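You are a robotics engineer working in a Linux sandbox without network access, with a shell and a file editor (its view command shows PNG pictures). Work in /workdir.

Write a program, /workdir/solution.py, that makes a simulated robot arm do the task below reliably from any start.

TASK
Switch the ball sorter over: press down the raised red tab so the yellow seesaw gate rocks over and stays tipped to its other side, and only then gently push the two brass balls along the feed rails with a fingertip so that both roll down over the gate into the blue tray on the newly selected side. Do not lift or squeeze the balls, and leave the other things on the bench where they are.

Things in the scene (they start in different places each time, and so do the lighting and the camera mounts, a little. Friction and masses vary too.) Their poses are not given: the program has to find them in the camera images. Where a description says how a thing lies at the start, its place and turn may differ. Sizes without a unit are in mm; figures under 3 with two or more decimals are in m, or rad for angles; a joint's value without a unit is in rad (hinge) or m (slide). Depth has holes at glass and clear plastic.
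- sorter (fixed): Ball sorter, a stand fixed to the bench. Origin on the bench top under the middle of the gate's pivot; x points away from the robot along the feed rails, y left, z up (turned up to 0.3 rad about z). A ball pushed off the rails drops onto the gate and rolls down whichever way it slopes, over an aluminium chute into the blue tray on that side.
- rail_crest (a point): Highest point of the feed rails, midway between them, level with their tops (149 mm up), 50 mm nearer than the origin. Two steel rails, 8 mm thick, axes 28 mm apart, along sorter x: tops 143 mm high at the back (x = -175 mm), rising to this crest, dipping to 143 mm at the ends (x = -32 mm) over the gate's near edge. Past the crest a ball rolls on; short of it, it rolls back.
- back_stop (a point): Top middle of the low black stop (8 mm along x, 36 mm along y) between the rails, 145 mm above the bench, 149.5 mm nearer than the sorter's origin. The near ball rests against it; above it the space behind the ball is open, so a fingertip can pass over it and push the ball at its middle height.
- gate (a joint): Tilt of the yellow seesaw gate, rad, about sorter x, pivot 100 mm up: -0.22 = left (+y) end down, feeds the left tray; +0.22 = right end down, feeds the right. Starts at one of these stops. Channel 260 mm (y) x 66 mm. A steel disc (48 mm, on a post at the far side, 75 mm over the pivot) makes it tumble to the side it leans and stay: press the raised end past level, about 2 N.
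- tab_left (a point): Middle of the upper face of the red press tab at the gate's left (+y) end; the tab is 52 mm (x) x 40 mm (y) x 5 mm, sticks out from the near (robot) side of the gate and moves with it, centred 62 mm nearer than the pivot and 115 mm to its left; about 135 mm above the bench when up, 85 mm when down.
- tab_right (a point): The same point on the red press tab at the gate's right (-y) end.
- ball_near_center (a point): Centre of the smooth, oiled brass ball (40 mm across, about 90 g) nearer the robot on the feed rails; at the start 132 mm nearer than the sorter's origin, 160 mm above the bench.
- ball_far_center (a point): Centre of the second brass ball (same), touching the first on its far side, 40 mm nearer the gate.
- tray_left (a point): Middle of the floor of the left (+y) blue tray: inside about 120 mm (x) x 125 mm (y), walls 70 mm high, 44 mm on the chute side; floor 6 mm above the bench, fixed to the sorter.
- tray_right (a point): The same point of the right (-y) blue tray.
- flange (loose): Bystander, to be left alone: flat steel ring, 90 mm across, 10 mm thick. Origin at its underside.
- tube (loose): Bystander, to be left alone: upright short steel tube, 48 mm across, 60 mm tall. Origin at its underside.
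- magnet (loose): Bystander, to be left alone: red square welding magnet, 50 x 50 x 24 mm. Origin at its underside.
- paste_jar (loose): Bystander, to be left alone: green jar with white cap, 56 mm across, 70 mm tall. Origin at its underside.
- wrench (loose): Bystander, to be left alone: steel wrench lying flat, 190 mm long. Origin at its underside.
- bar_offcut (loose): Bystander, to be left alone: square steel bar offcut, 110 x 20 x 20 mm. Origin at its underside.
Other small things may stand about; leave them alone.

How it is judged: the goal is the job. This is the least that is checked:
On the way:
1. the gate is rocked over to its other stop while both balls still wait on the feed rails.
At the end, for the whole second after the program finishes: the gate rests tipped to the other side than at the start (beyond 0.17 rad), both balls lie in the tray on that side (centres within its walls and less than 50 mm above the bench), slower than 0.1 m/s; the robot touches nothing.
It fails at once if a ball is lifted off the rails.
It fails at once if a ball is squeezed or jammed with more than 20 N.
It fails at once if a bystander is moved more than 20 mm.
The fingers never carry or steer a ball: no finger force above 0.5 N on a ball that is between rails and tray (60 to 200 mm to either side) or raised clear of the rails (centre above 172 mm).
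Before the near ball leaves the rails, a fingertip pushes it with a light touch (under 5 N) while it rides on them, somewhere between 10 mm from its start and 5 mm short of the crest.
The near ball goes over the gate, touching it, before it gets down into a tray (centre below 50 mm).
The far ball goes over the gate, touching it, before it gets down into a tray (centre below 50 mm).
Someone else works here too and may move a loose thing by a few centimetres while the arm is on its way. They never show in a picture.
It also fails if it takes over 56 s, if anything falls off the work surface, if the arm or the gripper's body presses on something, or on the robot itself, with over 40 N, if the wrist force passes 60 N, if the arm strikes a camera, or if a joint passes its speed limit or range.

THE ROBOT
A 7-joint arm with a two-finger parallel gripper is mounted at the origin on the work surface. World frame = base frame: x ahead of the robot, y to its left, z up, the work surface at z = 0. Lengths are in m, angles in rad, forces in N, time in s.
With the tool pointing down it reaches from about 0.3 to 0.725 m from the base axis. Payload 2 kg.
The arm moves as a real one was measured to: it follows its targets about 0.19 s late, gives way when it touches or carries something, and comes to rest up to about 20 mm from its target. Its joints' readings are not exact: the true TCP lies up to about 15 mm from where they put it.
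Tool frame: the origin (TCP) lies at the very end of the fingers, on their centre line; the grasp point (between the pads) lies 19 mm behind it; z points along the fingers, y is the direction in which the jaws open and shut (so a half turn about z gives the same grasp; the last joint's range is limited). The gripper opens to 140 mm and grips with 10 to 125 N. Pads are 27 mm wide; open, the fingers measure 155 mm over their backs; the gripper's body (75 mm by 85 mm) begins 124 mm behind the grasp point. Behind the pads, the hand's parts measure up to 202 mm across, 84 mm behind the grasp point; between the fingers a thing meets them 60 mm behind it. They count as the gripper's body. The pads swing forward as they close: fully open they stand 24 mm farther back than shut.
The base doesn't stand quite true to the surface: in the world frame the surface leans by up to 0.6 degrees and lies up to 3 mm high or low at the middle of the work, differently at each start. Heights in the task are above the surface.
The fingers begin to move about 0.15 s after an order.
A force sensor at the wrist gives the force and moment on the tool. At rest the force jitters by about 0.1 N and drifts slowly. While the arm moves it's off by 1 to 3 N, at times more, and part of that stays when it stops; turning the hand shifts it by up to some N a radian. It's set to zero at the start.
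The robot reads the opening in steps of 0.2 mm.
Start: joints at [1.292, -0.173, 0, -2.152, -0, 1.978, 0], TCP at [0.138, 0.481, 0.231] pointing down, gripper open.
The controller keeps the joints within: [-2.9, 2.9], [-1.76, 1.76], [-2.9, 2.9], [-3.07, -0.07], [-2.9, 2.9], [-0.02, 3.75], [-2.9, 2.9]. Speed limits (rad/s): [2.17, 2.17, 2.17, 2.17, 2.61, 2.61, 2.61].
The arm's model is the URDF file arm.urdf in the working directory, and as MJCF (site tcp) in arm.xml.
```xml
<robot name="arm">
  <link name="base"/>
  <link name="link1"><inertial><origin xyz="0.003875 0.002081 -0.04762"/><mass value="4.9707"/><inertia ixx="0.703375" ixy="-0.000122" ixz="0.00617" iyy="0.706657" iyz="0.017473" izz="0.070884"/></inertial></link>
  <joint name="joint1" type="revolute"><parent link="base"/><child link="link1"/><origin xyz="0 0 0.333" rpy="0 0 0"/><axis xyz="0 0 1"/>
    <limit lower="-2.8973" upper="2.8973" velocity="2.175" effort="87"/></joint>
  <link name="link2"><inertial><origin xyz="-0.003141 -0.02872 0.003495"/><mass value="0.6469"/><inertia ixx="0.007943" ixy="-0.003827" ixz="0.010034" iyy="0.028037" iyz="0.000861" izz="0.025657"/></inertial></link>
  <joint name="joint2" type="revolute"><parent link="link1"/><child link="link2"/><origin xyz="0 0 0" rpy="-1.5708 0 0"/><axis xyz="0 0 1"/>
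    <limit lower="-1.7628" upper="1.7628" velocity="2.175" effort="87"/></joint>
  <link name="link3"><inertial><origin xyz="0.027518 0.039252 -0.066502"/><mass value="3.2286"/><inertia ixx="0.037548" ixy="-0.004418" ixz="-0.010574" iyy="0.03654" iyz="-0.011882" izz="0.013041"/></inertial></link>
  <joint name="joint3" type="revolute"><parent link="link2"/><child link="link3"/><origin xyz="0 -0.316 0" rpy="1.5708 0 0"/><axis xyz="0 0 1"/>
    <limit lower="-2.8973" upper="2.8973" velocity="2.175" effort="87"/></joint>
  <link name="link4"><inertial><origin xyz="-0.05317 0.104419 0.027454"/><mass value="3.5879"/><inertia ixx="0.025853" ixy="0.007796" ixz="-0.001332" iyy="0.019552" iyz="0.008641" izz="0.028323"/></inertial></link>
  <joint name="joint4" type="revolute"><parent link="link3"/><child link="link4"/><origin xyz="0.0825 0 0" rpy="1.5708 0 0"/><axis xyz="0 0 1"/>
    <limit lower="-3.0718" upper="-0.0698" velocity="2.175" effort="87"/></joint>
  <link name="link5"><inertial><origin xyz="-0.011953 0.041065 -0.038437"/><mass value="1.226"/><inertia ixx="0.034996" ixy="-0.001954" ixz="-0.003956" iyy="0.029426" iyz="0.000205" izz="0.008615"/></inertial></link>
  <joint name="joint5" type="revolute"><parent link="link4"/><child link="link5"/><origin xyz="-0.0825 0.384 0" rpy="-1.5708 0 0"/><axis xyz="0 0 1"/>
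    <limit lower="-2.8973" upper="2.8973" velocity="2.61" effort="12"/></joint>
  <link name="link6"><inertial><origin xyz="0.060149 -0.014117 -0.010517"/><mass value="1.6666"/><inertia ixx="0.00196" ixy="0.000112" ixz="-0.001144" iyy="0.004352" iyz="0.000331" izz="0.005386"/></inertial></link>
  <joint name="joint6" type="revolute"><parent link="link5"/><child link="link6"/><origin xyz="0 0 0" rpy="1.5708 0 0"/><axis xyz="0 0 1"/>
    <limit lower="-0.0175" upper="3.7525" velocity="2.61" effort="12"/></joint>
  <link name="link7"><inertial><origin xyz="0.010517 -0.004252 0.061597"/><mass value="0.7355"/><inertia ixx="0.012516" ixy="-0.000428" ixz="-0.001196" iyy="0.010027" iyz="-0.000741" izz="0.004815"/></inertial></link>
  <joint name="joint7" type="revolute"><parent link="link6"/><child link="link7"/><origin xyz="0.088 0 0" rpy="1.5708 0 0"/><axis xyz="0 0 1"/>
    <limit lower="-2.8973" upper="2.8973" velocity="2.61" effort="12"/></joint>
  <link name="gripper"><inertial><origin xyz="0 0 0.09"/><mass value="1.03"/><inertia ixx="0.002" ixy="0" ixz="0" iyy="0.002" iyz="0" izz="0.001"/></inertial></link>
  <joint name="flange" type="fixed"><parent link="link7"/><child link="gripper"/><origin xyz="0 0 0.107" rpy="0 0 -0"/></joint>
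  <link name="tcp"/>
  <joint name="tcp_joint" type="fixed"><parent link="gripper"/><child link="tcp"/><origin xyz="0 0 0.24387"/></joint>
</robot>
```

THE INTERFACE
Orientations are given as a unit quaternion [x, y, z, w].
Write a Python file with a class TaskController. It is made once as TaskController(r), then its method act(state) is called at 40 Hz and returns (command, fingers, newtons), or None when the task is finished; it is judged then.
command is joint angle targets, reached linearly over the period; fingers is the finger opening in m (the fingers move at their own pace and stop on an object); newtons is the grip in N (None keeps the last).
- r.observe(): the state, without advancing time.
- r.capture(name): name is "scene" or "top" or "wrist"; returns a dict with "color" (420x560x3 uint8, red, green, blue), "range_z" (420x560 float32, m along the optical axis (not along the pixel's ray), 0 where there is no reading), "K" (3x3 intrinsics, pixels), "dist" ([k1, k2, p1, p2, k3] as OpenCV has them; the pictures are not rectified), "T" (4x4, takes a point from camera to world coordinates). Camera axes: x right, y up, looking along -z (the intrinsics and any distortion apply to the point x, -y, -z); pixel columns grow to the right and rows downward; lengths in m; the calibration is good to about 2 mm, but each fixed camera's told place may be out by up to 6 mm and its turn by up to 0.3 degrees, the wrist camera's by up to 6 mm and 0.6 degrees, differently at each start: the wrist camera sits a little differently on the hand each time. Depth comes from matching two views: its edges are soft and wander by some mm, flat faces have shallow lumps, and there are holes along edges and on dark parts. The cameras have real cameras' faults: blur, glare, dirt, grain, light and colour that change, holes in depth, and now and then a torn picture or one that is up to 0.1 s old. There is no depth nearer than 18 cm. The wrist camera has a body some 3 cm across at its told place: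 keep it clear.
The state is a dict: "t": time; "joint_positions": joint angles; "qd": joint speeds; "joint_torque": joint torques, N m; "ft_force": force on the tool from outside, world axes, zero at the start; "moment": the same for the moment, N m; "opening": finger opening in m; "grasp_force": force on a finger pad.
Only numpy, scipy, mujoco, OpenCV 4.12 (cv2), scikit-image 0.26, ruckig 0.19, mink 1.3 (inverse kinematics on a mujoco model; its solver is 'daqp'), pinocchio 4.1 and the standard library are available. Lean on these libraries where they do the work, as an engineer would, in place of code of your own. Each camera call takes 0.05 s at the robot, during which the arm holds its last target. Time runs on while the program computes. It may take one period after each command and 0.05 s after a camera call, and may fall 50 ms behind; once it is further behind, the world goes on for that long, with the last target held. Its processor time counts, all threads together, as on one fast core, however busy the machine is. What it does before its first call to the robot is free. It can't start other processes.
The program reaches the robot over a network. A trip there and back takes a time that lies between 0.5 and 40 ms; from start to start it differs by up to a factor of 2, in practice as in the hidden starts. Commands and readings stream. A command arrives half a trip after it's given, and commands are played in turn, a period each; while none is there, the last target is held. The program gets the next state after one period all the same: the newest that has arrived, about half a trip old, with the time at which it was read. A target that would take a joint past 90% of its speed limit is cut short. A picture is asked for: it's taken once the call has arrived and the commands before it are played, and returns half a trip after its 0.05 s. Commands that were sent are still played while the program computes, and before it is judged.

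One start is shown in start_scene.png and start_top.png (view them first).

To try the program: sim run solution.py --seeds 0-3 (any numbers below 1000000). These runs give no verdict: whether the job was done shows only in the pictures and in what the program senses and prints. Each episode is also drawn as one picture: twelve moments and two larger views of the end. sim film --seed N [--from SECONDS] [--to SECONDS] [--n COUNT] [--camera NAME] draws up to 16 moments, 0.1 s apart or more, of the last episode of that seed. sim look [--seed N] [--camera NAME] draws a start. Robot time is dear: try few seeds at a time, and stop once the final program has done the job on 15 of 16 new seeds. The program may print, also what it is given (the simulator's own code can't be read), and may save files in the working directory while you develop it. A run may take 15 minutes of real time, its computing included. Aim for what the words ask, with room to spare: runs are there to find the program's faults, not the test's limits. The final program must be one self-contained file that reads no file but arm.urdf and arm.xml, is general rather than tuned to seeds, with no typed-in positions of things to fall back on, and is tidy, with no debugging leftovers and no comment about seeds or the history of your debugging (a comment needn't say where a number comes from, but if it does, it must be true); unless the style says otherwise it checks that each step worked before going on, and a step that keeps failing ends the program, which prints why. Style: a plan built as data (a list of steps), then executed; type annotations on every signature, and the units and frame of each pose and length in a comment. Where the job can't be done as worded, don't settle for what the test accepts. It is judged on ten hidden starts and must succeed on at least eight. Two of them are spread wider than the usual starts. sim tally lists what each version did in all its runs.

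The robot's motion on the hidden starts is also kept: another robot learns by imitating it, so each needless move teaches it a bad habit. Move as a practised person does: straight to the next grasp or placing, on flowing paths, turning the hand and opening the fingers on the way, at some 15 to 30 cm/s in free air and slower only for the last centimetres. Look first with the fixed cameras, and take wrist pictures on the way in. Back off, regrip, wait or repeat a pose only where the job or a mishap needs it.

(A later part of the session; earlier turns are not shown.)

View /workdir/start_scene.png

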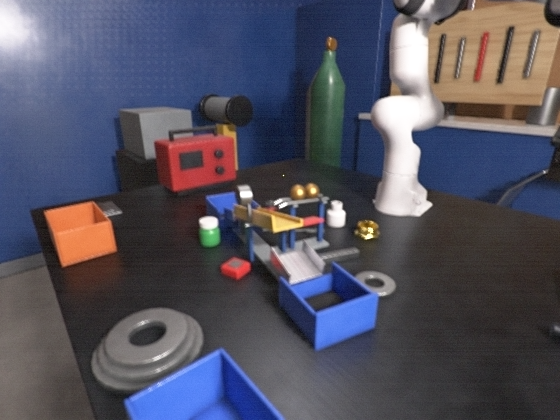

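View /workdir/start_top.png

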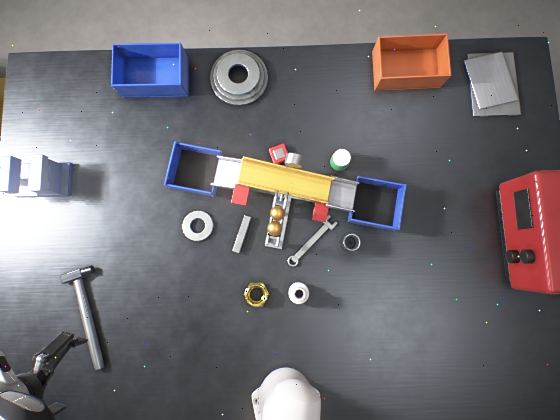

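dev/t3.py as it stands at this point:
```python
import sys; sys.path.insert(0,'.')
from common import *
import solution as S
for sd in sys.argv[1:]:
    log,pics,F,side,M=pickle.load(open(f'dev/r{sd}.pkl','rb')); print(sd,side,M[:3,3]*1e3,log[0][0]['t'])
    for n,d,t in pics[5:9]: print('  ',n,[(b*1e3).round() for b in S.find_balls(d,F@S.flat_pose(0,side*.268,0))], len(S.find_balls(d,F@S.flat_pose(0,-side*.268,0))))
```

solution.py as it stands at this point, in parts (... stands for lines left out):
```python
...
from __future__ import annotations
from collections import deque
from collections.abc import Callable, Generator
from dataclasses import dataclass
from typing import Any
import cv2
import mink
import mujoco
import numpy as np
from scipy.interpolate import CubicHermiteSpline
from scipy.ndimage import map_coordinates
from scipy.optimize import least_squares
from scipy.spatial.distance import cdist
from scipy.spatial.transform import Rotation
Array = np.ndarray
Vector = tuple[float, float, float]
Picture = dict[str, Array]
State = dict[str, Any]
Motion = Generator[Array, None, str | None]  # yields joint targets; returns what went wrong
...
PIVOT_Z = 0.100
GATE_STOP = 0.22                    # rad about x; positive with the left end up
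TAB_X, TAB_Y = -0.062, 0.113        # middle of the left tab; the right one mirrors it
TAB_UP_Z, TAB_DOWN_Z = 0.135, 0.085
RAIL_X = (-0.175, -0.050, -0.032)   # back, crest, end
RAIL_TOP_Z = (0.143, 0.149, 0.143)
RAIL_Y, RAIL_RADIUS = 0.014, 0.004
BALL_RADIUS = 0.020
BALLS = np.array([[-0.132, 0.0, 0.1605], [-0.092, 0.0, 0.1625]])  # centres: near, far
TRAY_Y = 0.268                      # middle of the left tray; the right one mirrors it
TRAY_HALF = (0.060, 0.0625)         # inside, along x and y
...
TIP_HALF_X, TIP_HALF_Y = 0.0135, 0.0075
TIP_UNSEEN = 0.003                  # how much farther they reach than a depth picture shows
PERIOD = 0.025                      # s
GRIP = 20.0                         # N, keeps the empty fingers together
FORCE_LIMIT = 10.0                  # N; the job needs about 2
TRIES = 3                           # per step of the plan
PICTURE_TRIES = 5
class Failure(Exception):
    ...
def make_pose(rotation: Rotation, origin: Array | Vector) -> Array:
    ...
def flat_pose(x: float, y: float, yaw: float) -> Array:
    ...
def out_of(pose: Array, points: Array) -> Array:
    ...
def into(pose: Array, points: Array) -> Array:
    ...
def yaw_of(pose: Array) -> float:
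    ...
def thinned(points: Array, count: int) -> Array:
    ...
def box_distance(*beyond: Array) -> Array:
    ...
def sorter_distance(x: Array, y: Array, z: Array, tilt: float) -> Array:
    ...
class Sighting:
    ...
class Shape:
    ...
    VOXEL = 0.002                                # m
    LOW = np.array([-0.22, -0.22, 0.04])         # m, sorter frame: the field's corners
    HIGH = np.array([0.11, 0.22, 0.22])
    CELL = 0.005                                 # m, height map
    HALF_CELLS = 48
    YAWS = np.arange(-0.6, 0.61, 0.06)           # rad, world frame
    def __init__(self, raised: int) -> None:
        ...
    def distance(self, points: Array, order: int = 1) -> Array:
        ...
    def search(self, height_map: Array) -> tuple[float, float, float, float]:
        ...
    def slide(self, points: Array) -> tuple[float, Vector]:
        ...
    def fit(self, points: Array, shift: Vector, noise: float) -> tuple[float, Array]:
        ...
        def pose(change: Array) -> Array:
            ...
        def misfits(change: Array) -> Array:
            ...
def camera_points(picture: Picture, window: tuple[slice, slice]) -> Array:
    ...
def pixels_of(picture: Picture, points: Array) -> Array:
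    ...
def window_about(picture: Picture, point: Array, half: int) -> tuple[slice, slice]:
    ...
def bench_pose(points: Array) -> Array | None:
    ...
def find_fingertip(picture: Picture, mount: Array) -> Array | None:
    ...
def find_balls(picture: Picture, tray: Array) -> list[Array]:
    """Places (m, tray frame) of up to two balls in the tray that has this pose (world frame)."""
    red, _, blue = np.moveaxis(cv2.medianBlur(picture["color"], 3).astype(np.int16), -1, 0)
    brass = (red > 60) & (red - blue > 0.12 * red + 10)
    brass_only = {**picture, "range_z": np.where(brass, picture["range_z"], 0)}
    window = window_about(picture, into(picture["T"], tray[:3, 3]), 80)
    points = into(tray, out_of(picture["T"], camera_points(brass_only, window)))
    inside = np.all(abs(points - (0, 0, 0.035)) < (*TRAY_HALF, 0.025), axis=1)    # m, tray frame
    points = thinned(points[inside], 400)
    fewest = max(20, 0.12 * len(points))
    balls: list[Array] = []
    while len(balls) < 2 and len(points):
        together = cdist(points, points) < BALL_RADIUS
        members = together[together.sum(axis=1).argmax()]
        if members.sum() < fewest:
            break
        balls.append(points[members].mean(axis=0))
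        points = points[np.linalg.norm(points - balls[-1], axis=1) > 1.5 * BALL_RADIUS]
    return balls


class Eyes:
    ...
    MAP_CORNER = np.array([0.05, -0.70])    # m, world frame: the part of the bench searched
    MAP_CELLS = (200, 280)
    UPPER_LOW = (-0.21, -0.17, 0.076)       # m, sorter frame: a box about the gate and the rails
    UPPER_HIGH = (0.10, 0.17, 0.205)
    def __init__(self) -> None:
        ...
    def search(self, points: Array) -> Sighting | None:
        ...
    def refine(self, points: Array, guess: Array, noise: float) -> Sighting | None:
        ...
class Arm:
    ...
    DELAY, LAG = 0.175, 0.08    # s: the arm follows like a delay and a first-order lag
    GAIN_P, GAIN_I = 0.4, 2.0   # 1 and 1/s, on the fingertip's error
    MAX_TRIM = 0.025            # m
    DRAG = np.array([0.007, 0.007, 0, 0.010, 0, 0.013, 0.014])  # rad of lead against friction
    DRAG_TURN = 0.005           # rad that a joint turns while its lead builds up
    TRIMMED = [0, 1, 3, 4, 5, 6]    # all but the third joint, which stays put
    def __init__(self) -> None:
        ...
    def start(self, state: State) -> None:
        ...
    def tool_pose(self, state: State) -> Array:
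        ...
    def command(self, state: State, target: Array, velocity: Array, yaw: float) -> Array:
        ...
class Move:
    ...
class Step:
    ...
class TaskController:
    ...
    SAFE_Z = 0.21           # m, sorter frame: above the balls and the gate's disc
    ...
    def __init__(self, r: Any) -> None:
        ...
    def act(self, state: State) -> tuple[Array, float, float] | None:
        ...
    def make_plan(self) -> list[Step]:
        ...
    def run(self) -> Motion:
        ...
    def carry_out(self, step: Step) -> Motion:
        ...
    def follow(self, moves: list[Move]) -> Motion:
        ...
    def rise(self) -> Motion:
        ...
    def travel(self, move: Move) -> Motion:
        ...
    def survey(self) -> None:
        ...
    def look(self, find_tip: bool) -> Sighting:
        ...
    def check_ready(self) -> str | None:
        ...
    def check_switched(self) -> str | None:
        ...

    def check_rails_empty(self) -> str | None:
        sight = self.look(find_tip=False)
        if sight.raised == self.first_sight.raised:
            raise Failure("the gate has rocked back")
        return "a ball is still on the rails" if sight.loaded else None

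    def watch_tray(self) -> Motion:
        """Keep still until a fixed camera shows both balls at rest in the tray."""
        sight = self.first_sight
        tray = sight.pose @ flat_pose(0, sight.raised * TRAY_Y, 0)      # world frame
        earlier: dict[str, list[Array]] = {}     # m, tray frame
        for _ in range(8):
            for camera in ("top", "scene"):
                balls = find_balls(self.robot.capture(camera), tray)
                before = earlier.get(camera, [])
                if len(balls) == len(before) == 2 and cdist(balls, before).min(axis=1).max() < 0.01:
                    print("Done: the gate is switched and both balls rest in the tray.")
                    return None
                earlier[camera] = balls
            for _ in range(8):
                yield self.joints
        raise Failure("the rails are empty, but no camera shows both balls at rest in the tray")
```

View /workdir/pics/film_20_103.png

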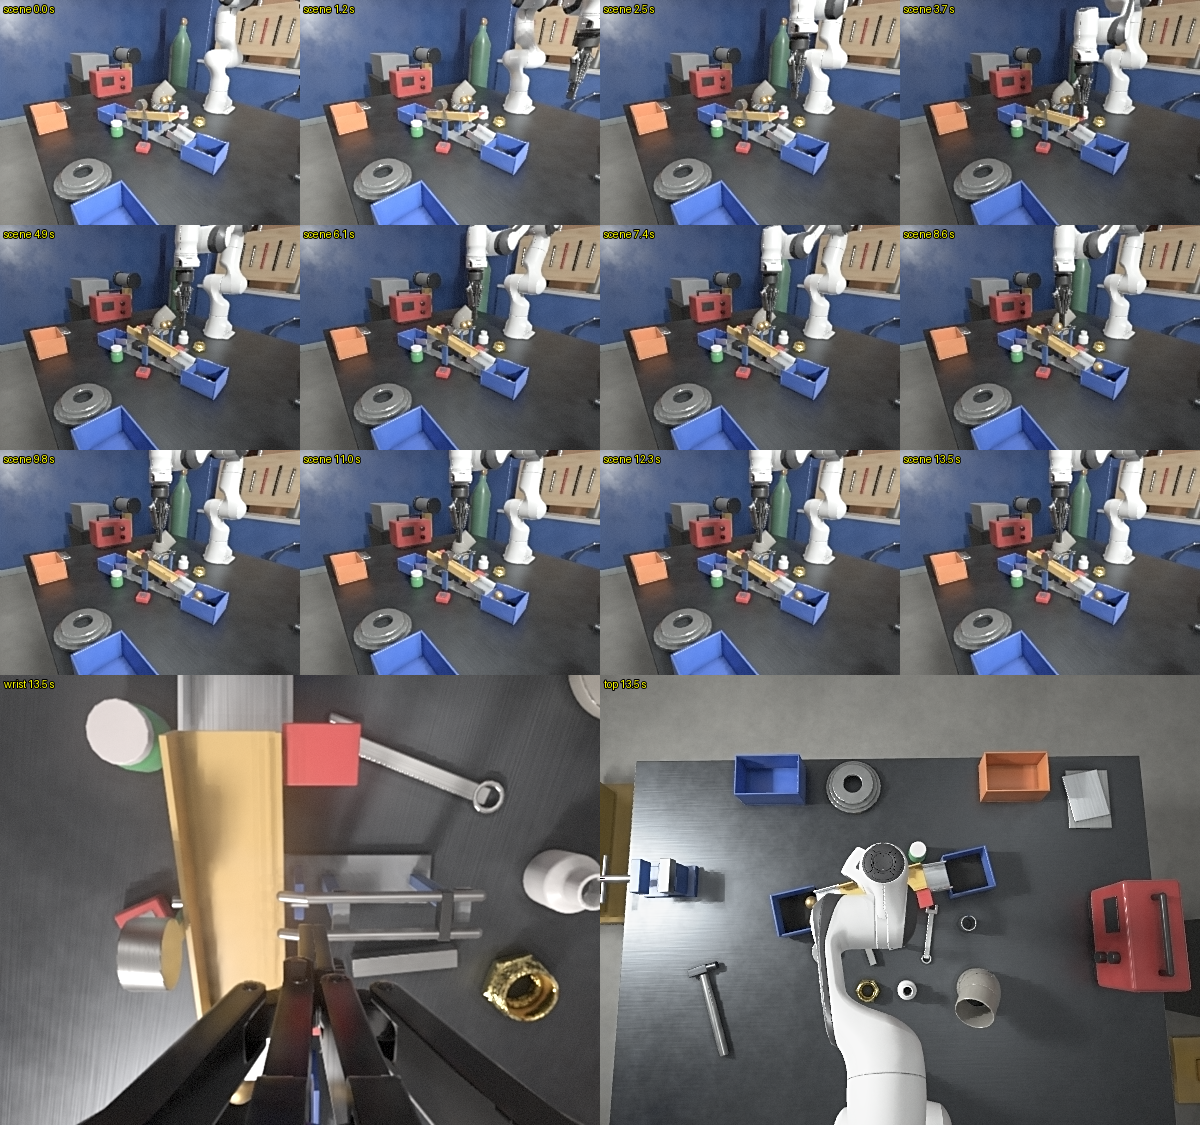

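```bash
cd /workdir; sim film --seed 103 --from 8.4 --to 11.4 --n 16 --camera scene; sim film --seed 103 --from 9.0 --to 13.4 --n 4 --camera top; ls -t pics | head -3
```

```text
picture: /workdir/pics/part_1_103.png
picture: /workdir/pics/part_2_103.png
part_2_103.png
part_1_103.png
film_20_104.png
```

```bash
cd /workdir; python -c "
import cv2,numpy as np
a=cv2.imread('pics/part_1_103.png'); print(a.shape)
t=[cv2.resize(a[r*225+115:r*225+185,c*300+150:c*300+240],None,fx=4,fy=4,interpolation=cv2.INTER_CUBIC) for r in range(4) for c in range(4)]
cv2.imwrite('dev/d.png',np.vstack([np.hstack(t[i:i+4]) for i in range(0,16,4)]))"
```

View /workdir/dev/d.png

View /workdir/pics/part_2_103.png

```text
(900, 1200, 3)
```

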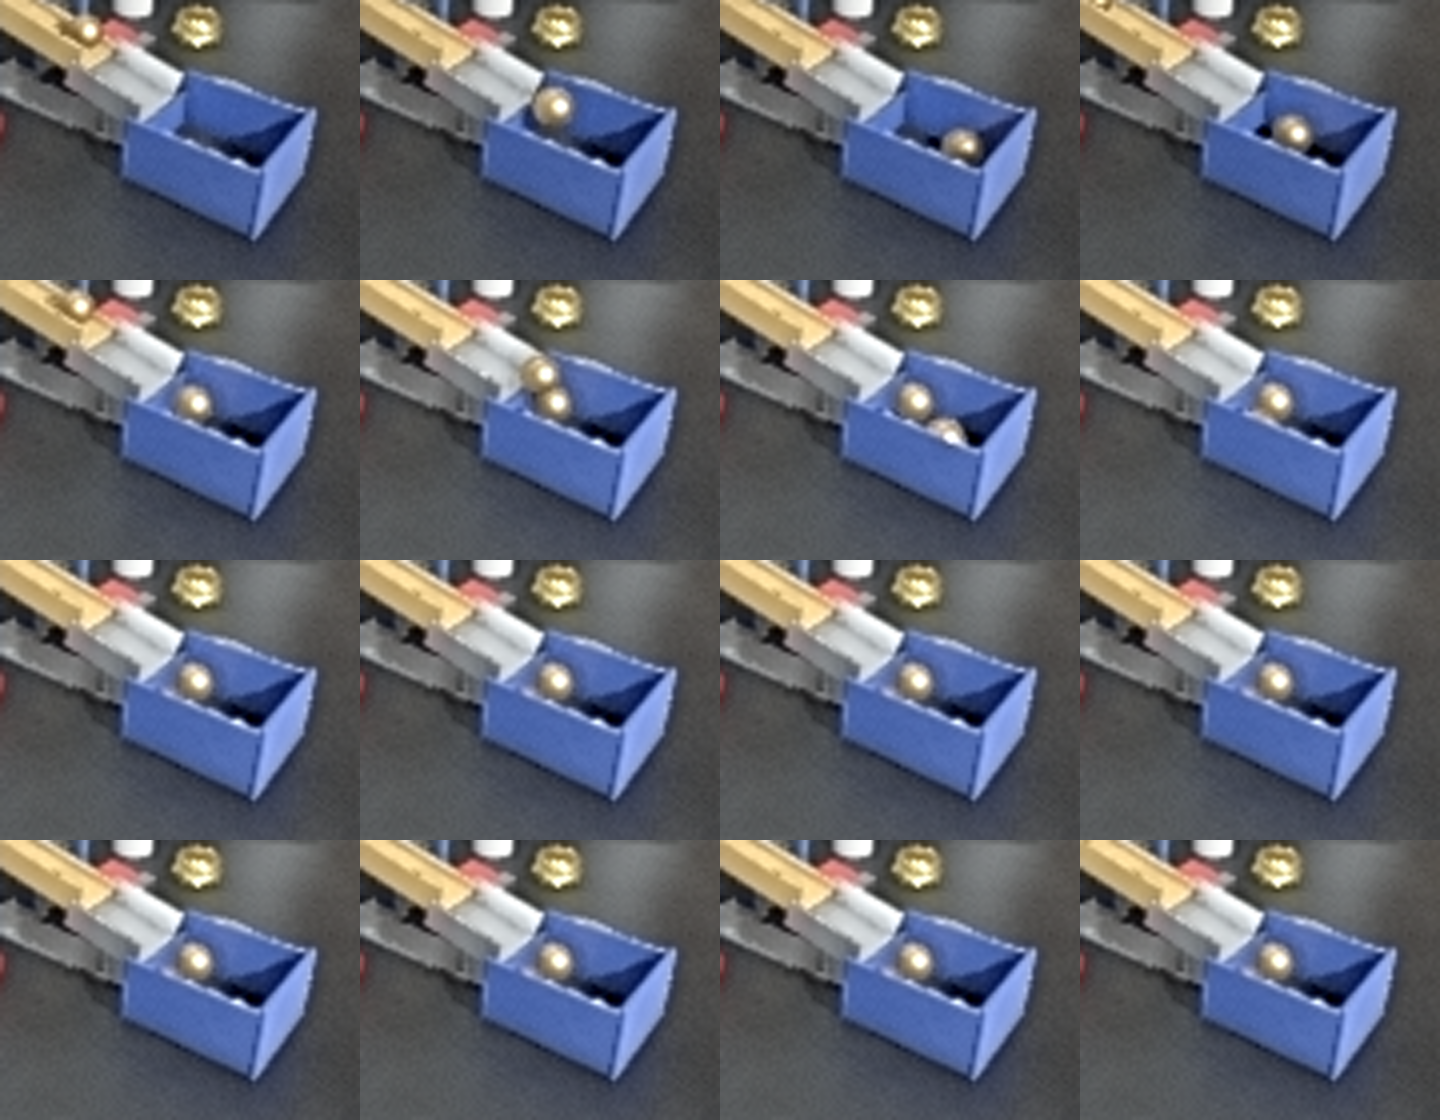

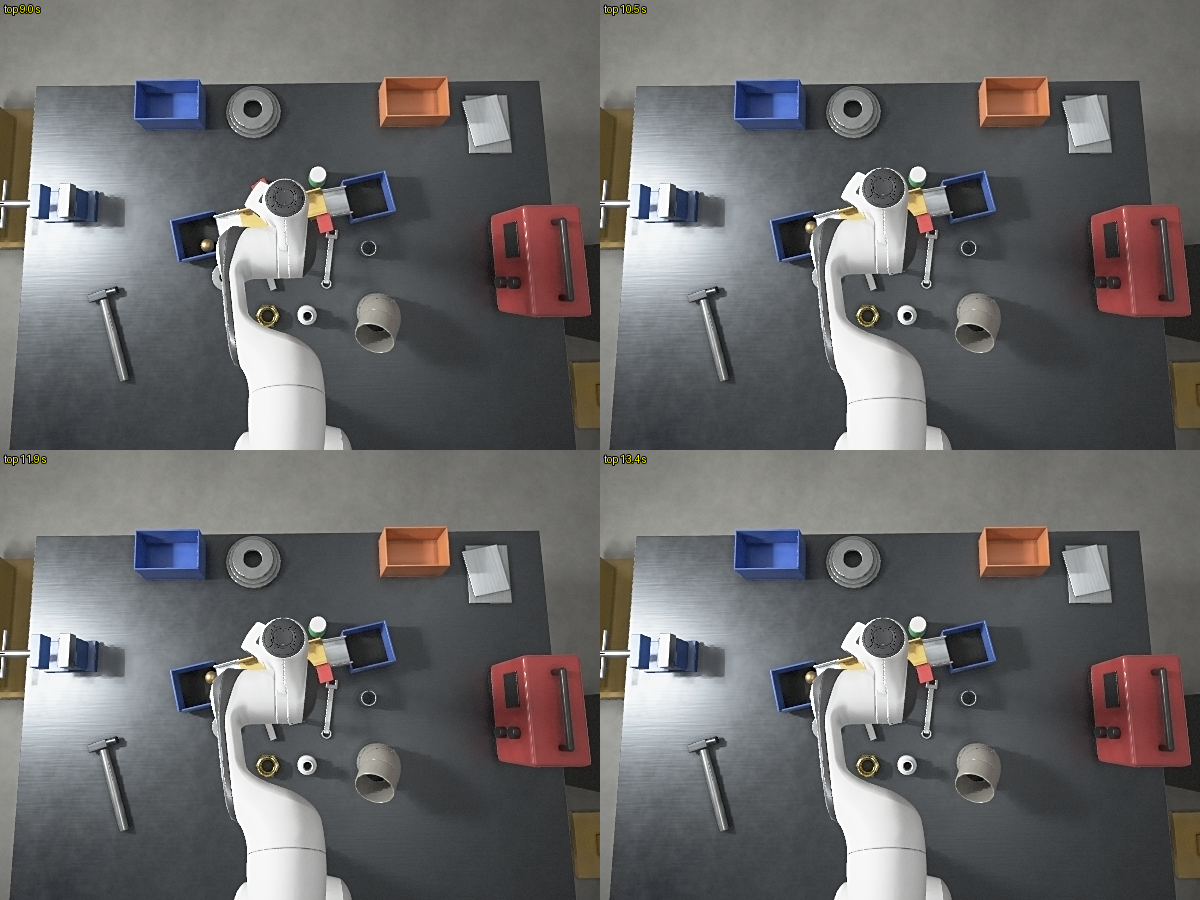

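```bash
cd /workdir; python - <<'E'
s=open('solution.py').read()
def rep(a,b):
    global s
    assert s.count(a)==1,a
    s=s.replace(a,b)
rep('"""Places (m, tray frame) of up to','"""Centres (m, tray frame) of up to')
rep('''        balls.append(points[members].mean(axis=0))
        points = points[np.linalg.norm(points - balls[-1], axis=1) > 1.5 * BALL_RADIUS]
''','''        face = points[members].mean(axis=0)     # the centre lies behind the face in view
        ray = face - into(tray, picture["T"][:3, 3])
        balls.append(face + 2 / 3 * BALL_RADIUS * ray / np.linalg.norm(ray))
        points = points[np.linalg.norm(points - face, axis=1) > 1.5 * BALL_RADIUS]
''')
i=s.index('    def watch_tray')
s=s[:i]+'''    def balls_in_tray(self) -> list[Array]:
        """Centres (m, tray frame) of the balls seen in the chosen tray.

        The arm can hide a ball from the top camera, and the tray's wall from the scene camera.
        """
        sight = self.first_sight
        tray = sight.pose @ flat_pose(0, sight.raised * TRAY_Y, 0)      # world frame
        balls = find_balls(self.robot.capture("top"), tray)
        if len(balls) < 2:
            balls += [ball for ball in find_balls(self.robot.capture("scene"), tray)
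                      if all(np.linalg.norm(ball - seen) > 1.4 * BALL_RADIUS for seen in balls)]
        return balls[:2]

    def watch_tray(self) -> Motion:
        """Keep still until the fixed cameras show both balls at rest in the tray."""
        before: list[Array] = []     # m, tray frame
        for _ in range(8):
            balls = self.balls_in_tray()
            if len(balls) == len(before) == 2 and cdist(balls, before).min(axis=1).max() < 0.01:
                print("Done: the gate is switched and both balls rest in the tray.")
                return None
            before = balls
            for _ in range(8):
                yield self.joints
        raise Failure("the rails are empty, but both balls are not seen at rest in the tray")
'''
open('solution.py','w').write(s)
E
awk 'length>100{print FNR": "length}' solution.py; python dev/t3.py 6 2; sim run solution.py --seeds 103; sim run solution.py --seeds 200-205
```

```text
6 1 [ -78.1999    3.9693 -223.7706] 0.0
   top [array([11.,  5., 27.])] 0
   scene [array([-36., -36.,  33.]), array([14., -7., 38.])] 0
   top [array([ 25., -38.,  26.])] 0
   scene [array([-36., -36.,  33.]), array([ 15., -43.,  34.])] 0
2 1 [ -78.1987    3.9744 -223.7689] 0.0
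   top [array([-10., -36.,  26.]), array([-11.,  14.,  36.])] 0
   scene [array([-17., -35.,  28.]), array([-19.,   1.,  33.])] 0
   top [array([-3., 19., 25.]), array([-17., -32.,  25.])] 0
   scene [array([-19., -34.,  24.])] 0
seed 103: ran (11.64 s)
  peaks (forces smoothed over 0.04 s; joint_speed as a share of its limit): {'wrist_N': 1.82, 'joint_speed': 0.39}
  printed:
    Done: the gate is switched and both balls rest in the tray.
seed 103 drawn, picture: /workdir/pics/film_21_103.png
1 run
seed 200: ran (11.52 s)
  peaks (forces smoothed over 0.04 s; joint_speed as a share of its limit): {'wrist_N': 1.73, 'joint_speed': 0.27}
  printed:
    Done: the gate is switched and both balls rest in the tray.
seed 201: ran (12.19 s, 0.07 s of it while the program computed)
  peaks (forces smoothed over 0.04 s; joint_speed as a share of its limit): {'wrist_N': 1.84, 'joint_speed': 0.33}
  printed:
    Done: the gate is switched and both balls rest in the tray.
seed 202: ran (12.51 s)
  peaks (forces smoothed over 0.04 s; joint_speed as a share of its limit): {'wrist_N': 1.85, 'joint_speed': 0.36}
  printed:
    Done: the gate is switched and both balls rest in the tray.
seed 203: ran (12.6 s, 0.09 s of it while the program computed)
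  peaks (forces smoothed over 0.04 s; joint_speed as a share of its limit): {'wrist_N': 1.95, 'joint_speed': 0.34}
  printed:
    Done: the gate is switched and both balls rest in the tray.
seed 204: ran (12.12 s, 0.05 s of it while the program computed)
  peaks (forces smoothed over 0.04 s; joint_speed as a share of its limit): {'wrist_N': 1.89, 'joint_speed': 0.33}
  printed:
    Done: the gate is switched and both balls rest in the tray.
seed 205: ran (12.85 s, 0.05 s of it while the program computed)
  peaks (forces smoothed over 0.04 s; joint_speed as a share of its limit): {'wrist_N': 1.84, 'joint_speed': 0.39}
  printed:
    Done: the gate is switched and both balls rest in the tray.
seed 200 drawn, picture: /workdir/pics/film_27_200.png
seed 201 drawn, picture: /workdir/pics/film_27_201.png
seed 202 drawn, picture: /workdir/pics/film_27_202.png
seed 203 drawn, picture: /workdir/pics/film_27_203.png
seed 204 drawn, picture: /workdir/pics/film_27_204.png
seed 205 drawn, picture: /workdir/pics/film_27_205.png
6 run
```

```bash
cd /workdir; sim run solution.py --seeds 206-210 | grep -v drawn;  sim run solution.py --seeds 211-215 | grep -v drawn; python - <<'E'
import cv2,glob,numpy as np
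t=[]
for s in range(200,216):
    a=cv2.imread(sorted(glob.glob(f'pics/film_*_{s}.png'))[-1]); top=a[675+100:675+340,700:1100].copy(); sc=cv2.resize(a[450+85:450+195,900+80:900+263],(400,240)); st=cv2.resize(a[85:195,80:263],(400,240))
    cv2.putText(top,str(s),(5,20),0,.7,(0,255,255),2); t.append(np.hstack([st,sc,top]))
for k in (0,1): cv2.imwrite(f'dev/e{k}.png',np.hstack([np.vstack(t[8*k:8*k+4]),np.vstack(t[8*k+4:8*k+8])]))
E
```

View /workdir/dev/e0.png

View /workdir/dev/e1.png

```text
seed 206: ran (11.55 s)
  peaks (forces smoothed over 0.04 s; joint_speed as a share of its limit): {'wrist_N': 1.66, 'joint_speed': 0.28}
  printed:
    Done: the gate is switched and both balls rest in the tray.
seed 207: ran (11.83 s)
  peaks (forces smoothed over 0.04 s; joint_speed as a share of its limit): {'wrist_N': 1.98, 'joint_speed': 0.33}
  printed:
    Done: the gate is switched and both balls rest in the tray.
seed 208: ran (12.23 s)
  peaks (forces smoothed over 0.04 s; joint_speed as a share of its limit): {'wrist_N': 1.9, 'joint_speed': 0.34}
  printed:
    Done: the gate is switched and both balls rest in the tray.
seed 209: ran (12.76 s)
  peaks (forces smoothed over 0.04 s; joint_speed as a share of its limit): {'wrist_N': 1.98, 'joint_speed': 0.36}
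  printed:
    Done: the gate is switched and both balls rest in the tray.
seed 210: ran (12.16 s)
  peaks (forces smoothed over 0.04 s; joint_speed as a share of its limit): {'wrist_N': 2.0, 'joint_speed': 0.35}
  printed:
    Done: the gate is switched and both balls rest in the tray.
5 run
seed 211: ran (12.51 s)
  peaks (forces smoothed over 0.04 s; joint_speed as a share of its limit): {'wrist_N': 1.63, 'joint_speed': 0.35}
  printed:
    Done: the gate is switched and both balls rest in the tray.
seed 212: ran (15.07 s, 0.05 s of it while the program computed)
  peaks (forces smoothed over 0.04 s; joint_speed as a share of its limit): {'wrist_N': 1.7, 'joint_speed': 0.42}
  printed:
    Stopped: the rails are empty, but both balls are not seen at rest in the tray.
seed 213: ran (12.48 s)
  peaks (forces smoothed over 0.04 s; joint_speed as a share of its limit): {'wrist_N': 1.81, 'joint_speed': 0.34}
  printed:
    Done: the gate is switched and both balls rest in the tray.
seed 214: ran (12.93 s)
  peaks (forces smoothed over 0.04 s; joint_speed as a share of its limit): {'wrist_N': 1.76, 'joint_speed': 0.4}
  printed:
    Done: the gate is switched and both balls rest in the tray.
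seed 215: ran (12.26 s)
  peaks (forces smoothed over 0.04 s; joint_speed as a share of its limit): {'wrist_N': 2.0, 'joint_speed': 0.37}
  printed:
    Done: the gate is switched and both balls rest in the tray.
5 run
```

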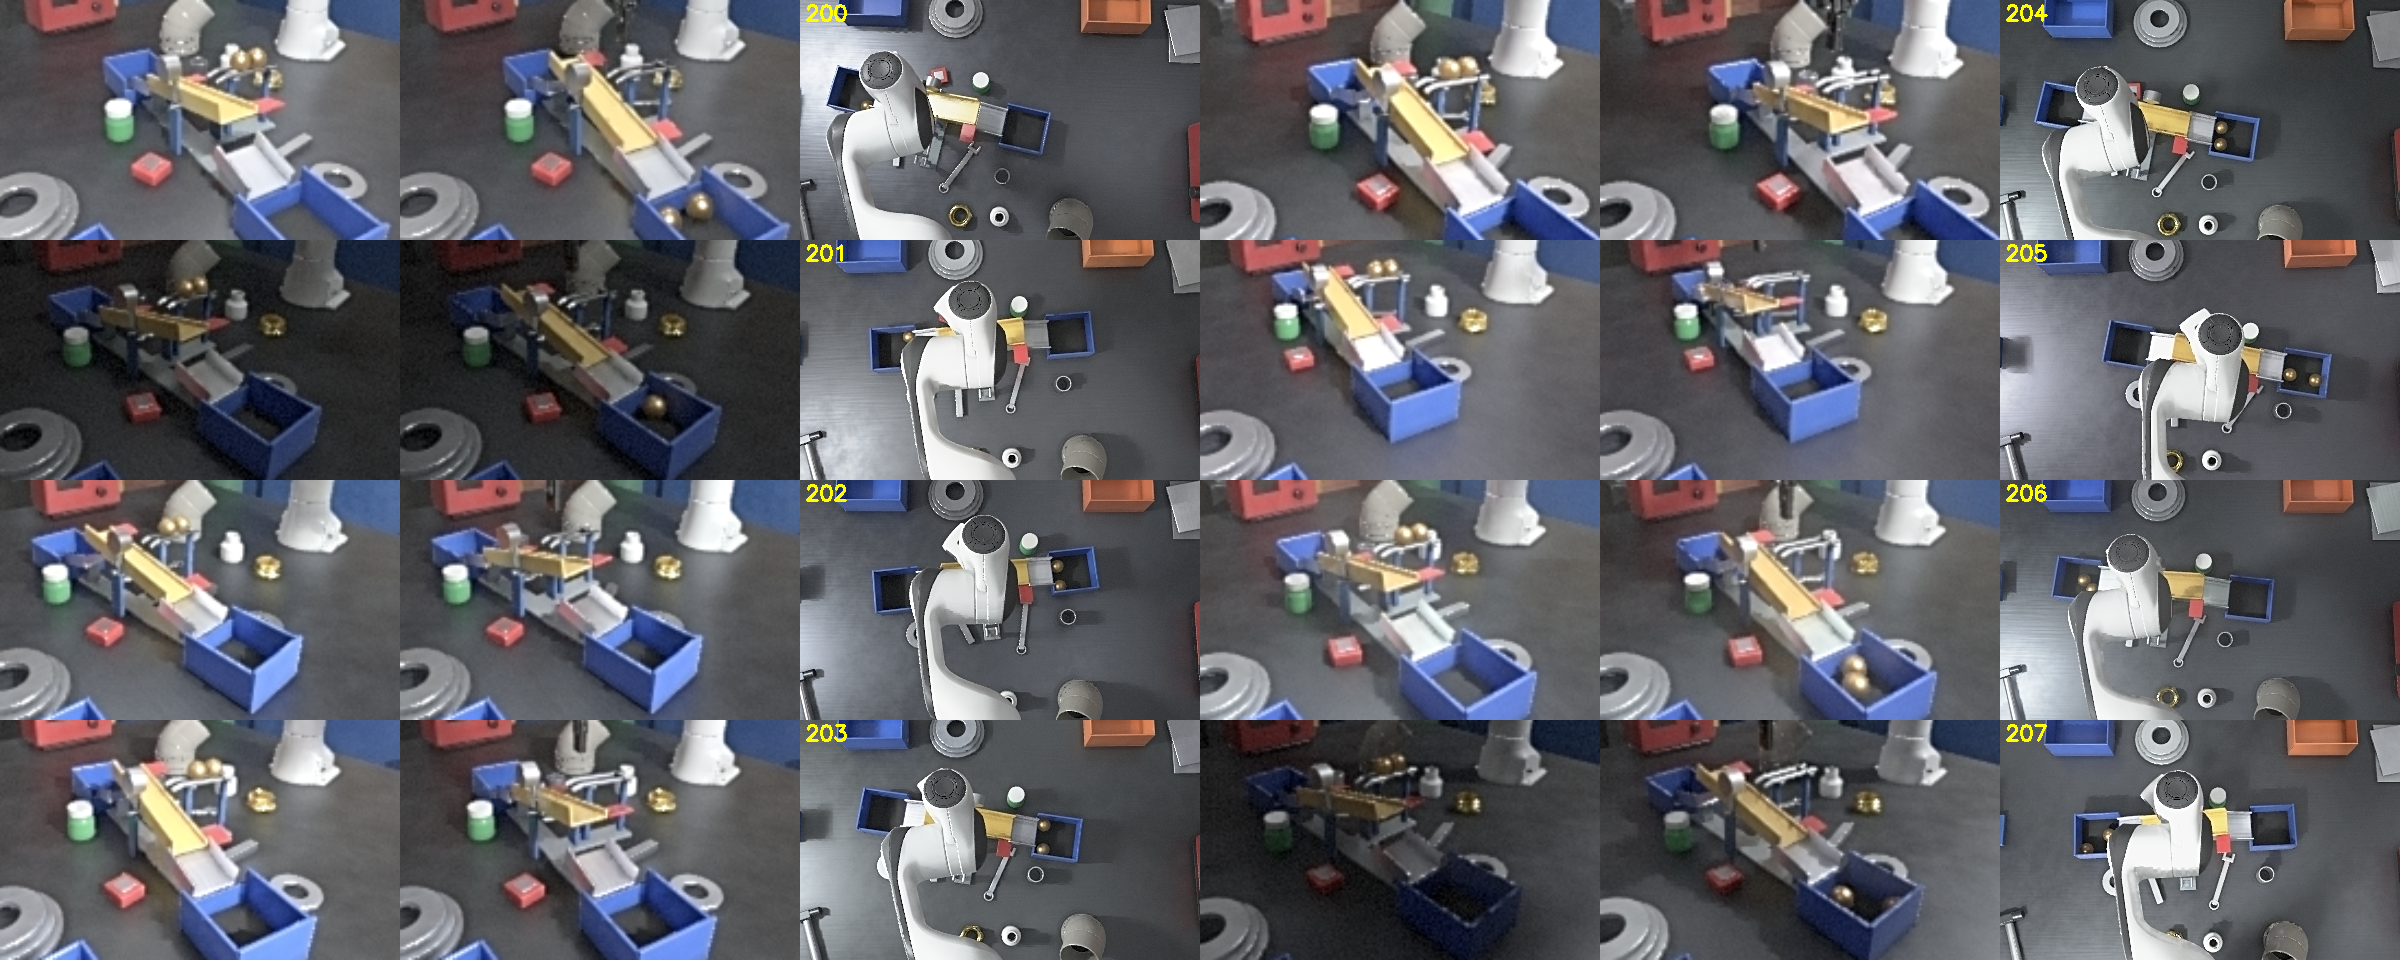

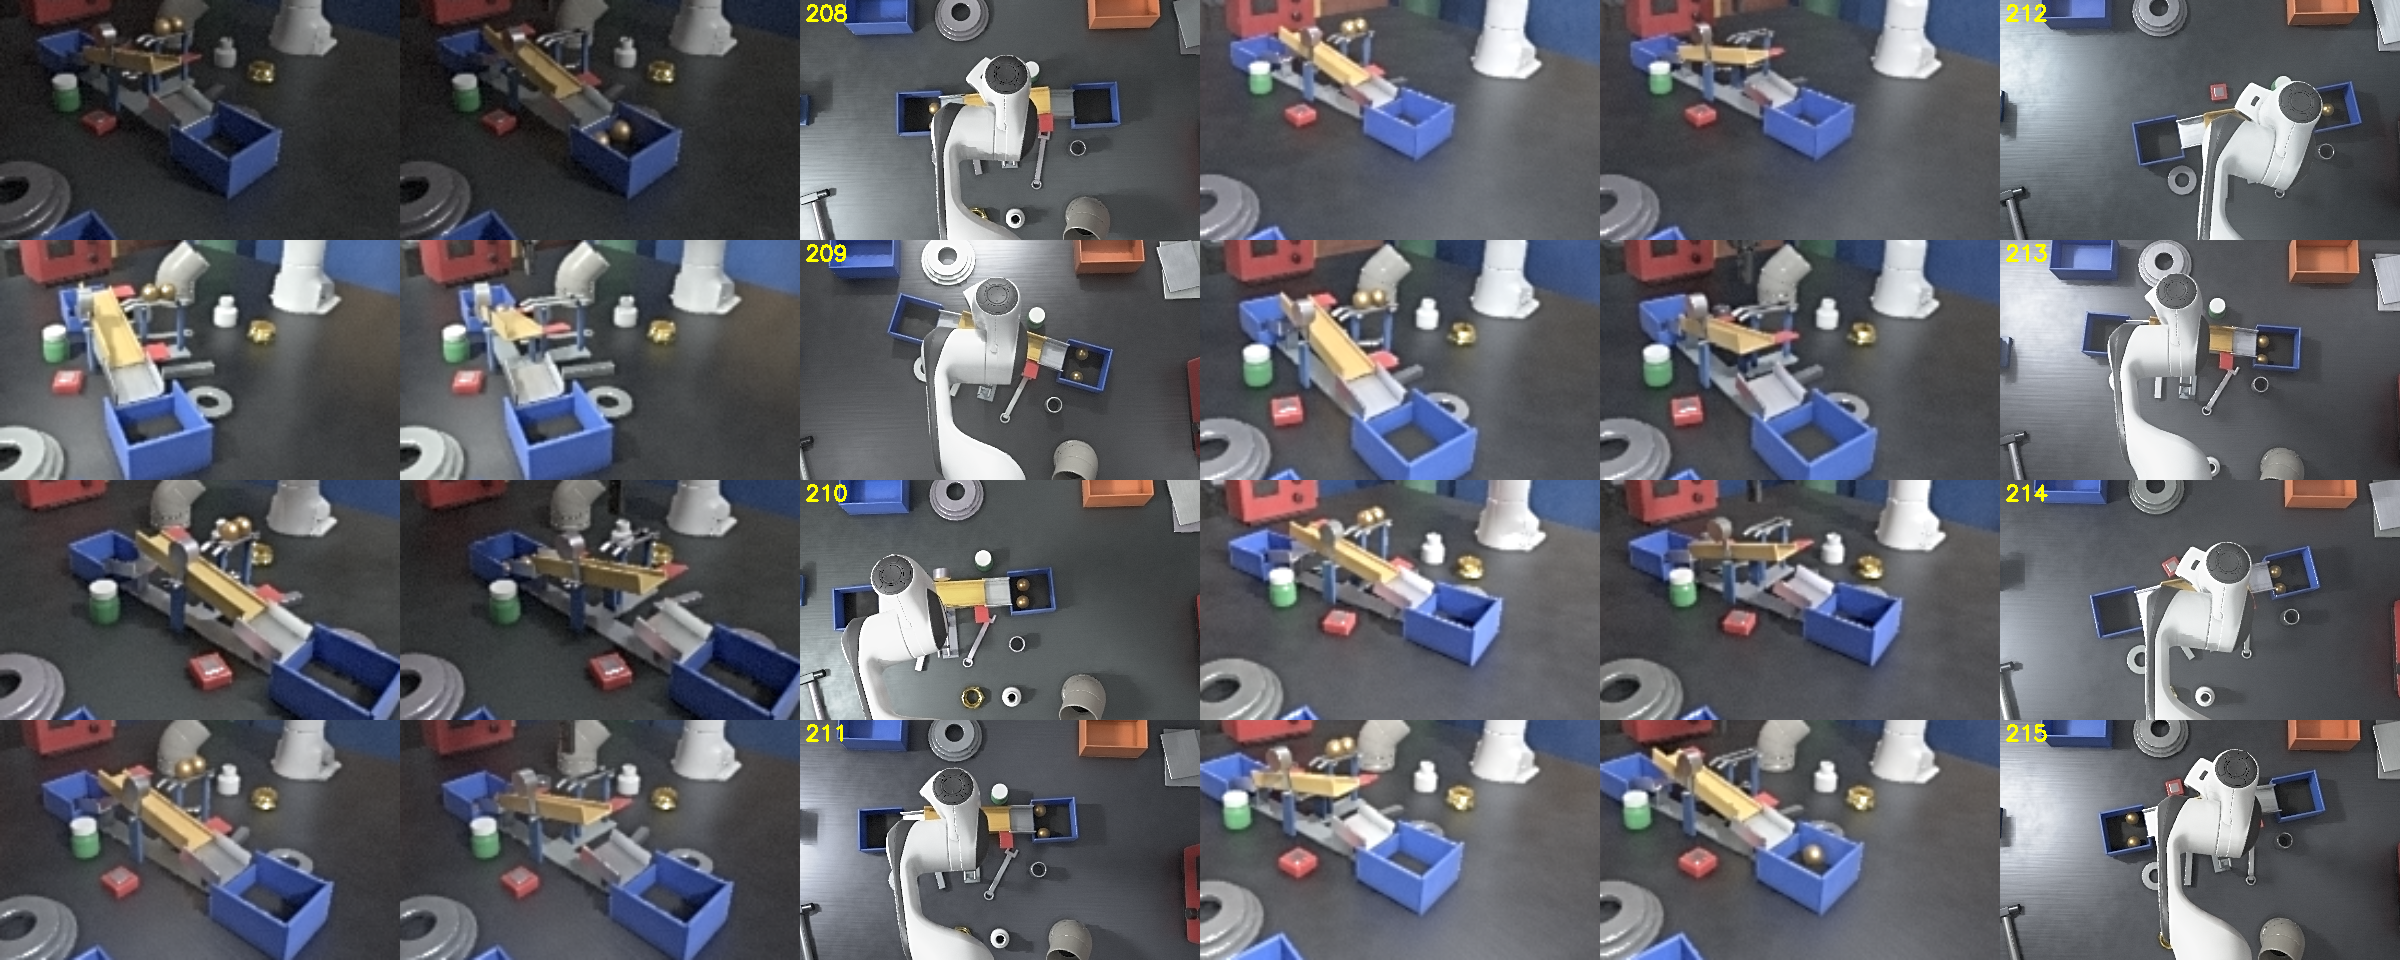

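```bash
cd /workdir; sim film --seed 212 --from 9.6 --to 11.4 --n 16 --camera top; sim film --seed 212 --from 9.6 --to 11.4 --n 16 --camera wrist; f=($(ls -t pics/part_*_212.png)); python - "${f[1]}" "${f[0]}" <<'E'
import cv2,sys,numpy as np
a=cv2.imread(sys.argv[1])
t=[cv2.resize(a[r*225+75:r*225+140,c*300+165:c*300+240],(300,260),interpolation=cv2.INTER_CUBIC) for r in range(4) for c in range(4)]
cv2.imwrite('dev/d.png',np.vstack([np.hstack(t[i:i+4]) for i in range(0,16,4)]+[cv2.imread(sys.argv[2])]))
E
sim tally solution.py | tail -30
```

View /workdir/dev/d.png

```text
picture: /workdir/pics/part_3_212.png
picture: /workdir/pics/part_4_212.png
version 1, dev/grab.py: 1 runs, on seeds 0; peak wrist force 0 N, highest fall 0 mm
version 2, dev/grab.py: 7 runs, on seeds 1-7; peak wrist force 0 N, highest fall 0 mm
version 3, dev/explore.py: 1 runs, on seeds 0; peak wrist force 2 N, highest fall 0 mm
version 4, dev/logged.py: 2 runs, on seeds 0-1; peak wrist force 5 N, highest fall 96 mm
version 5, dev/logged.py: 4 runs, on seeds 2,5-7; peak wrist force 2 N, highest fall 82 mm
version 6, dev/faulty.py: 1 runs, on seeds 3; peak wrist force 14 N, highest fall 71 mm
version 7, solution.py: 4 runs, on seeds 101-104; peak wrist force 2 N, highest fall 95 mm
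version 8, solution.py as it stands: 17 runs, on seeds 103,200-215; peak wrist force 2 N, highest fall 98 mm
```

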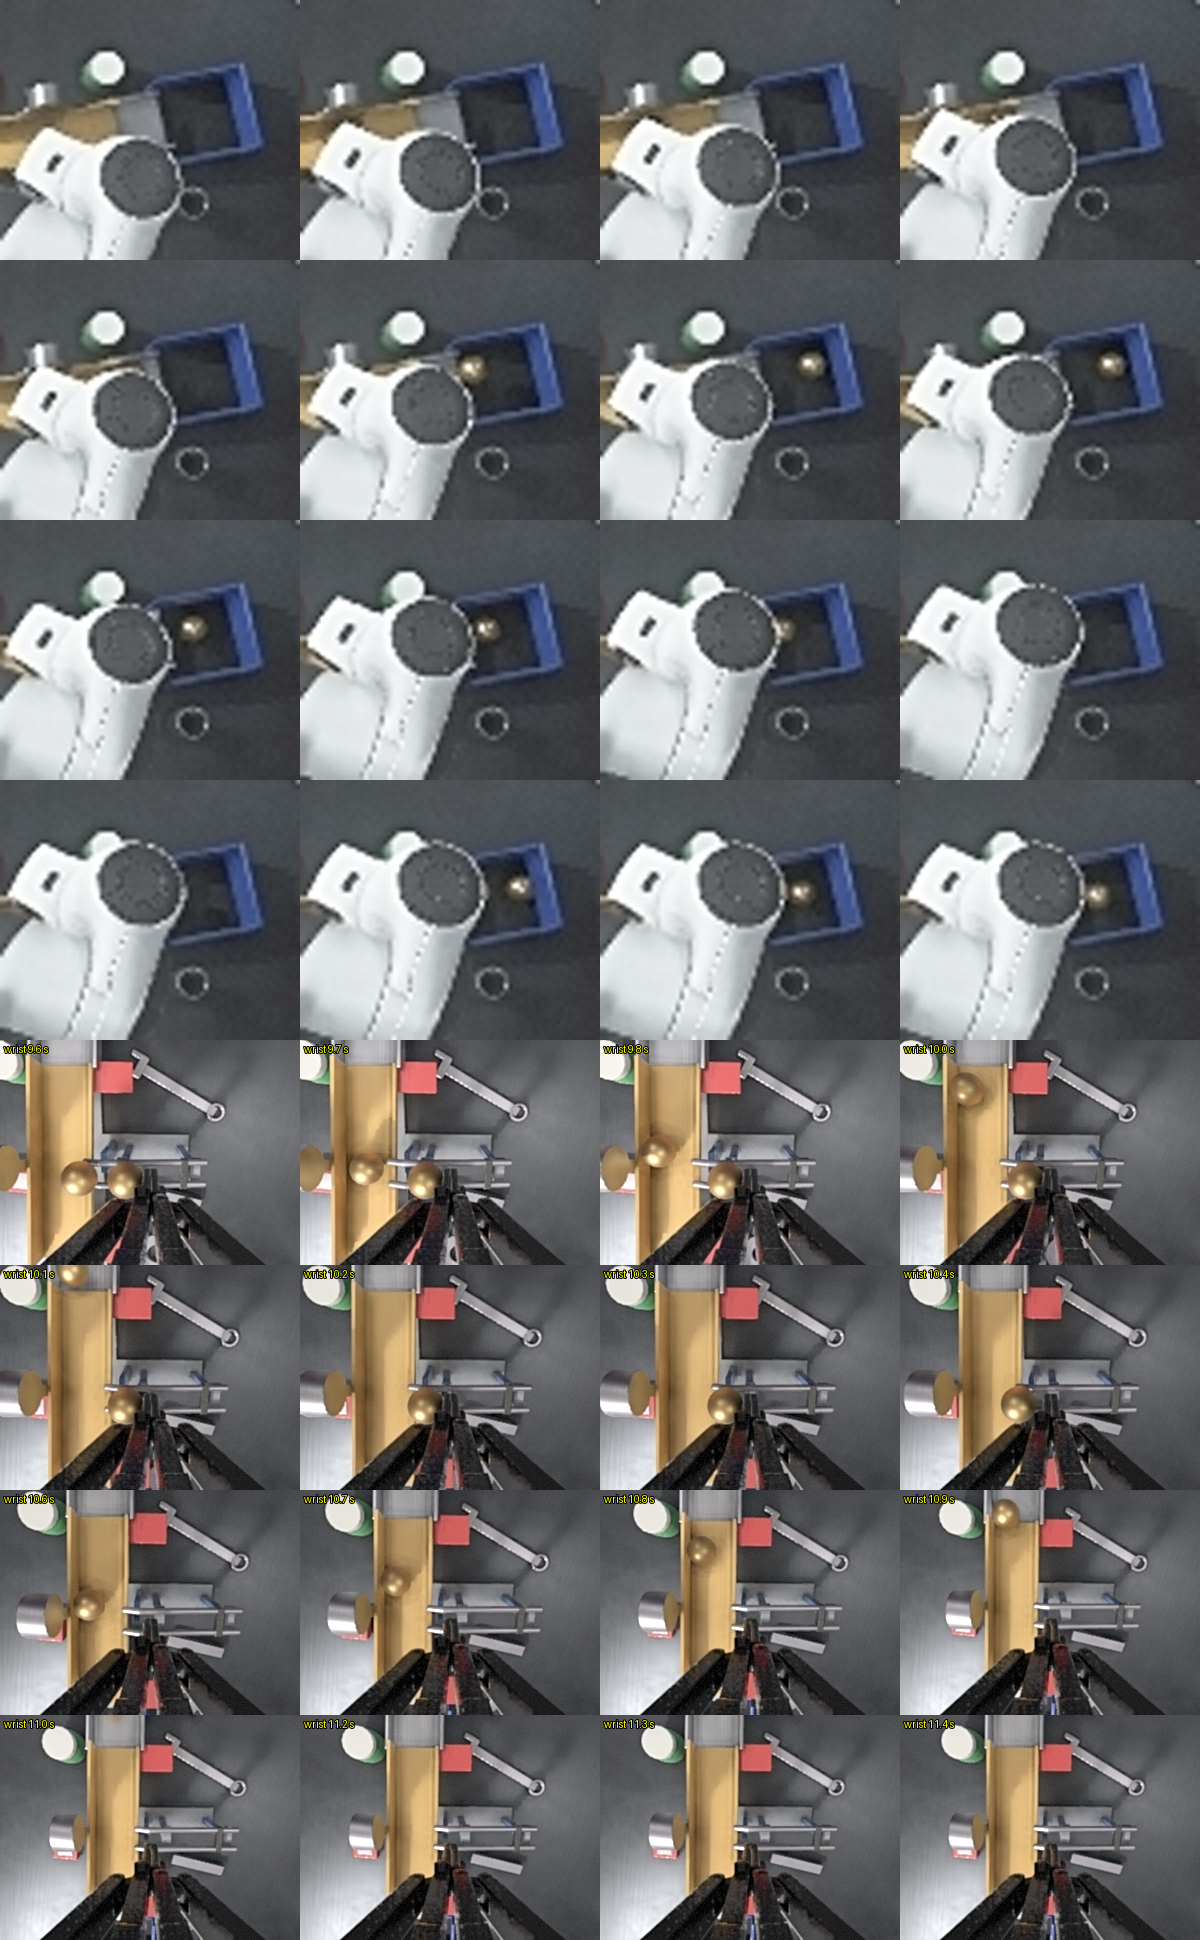

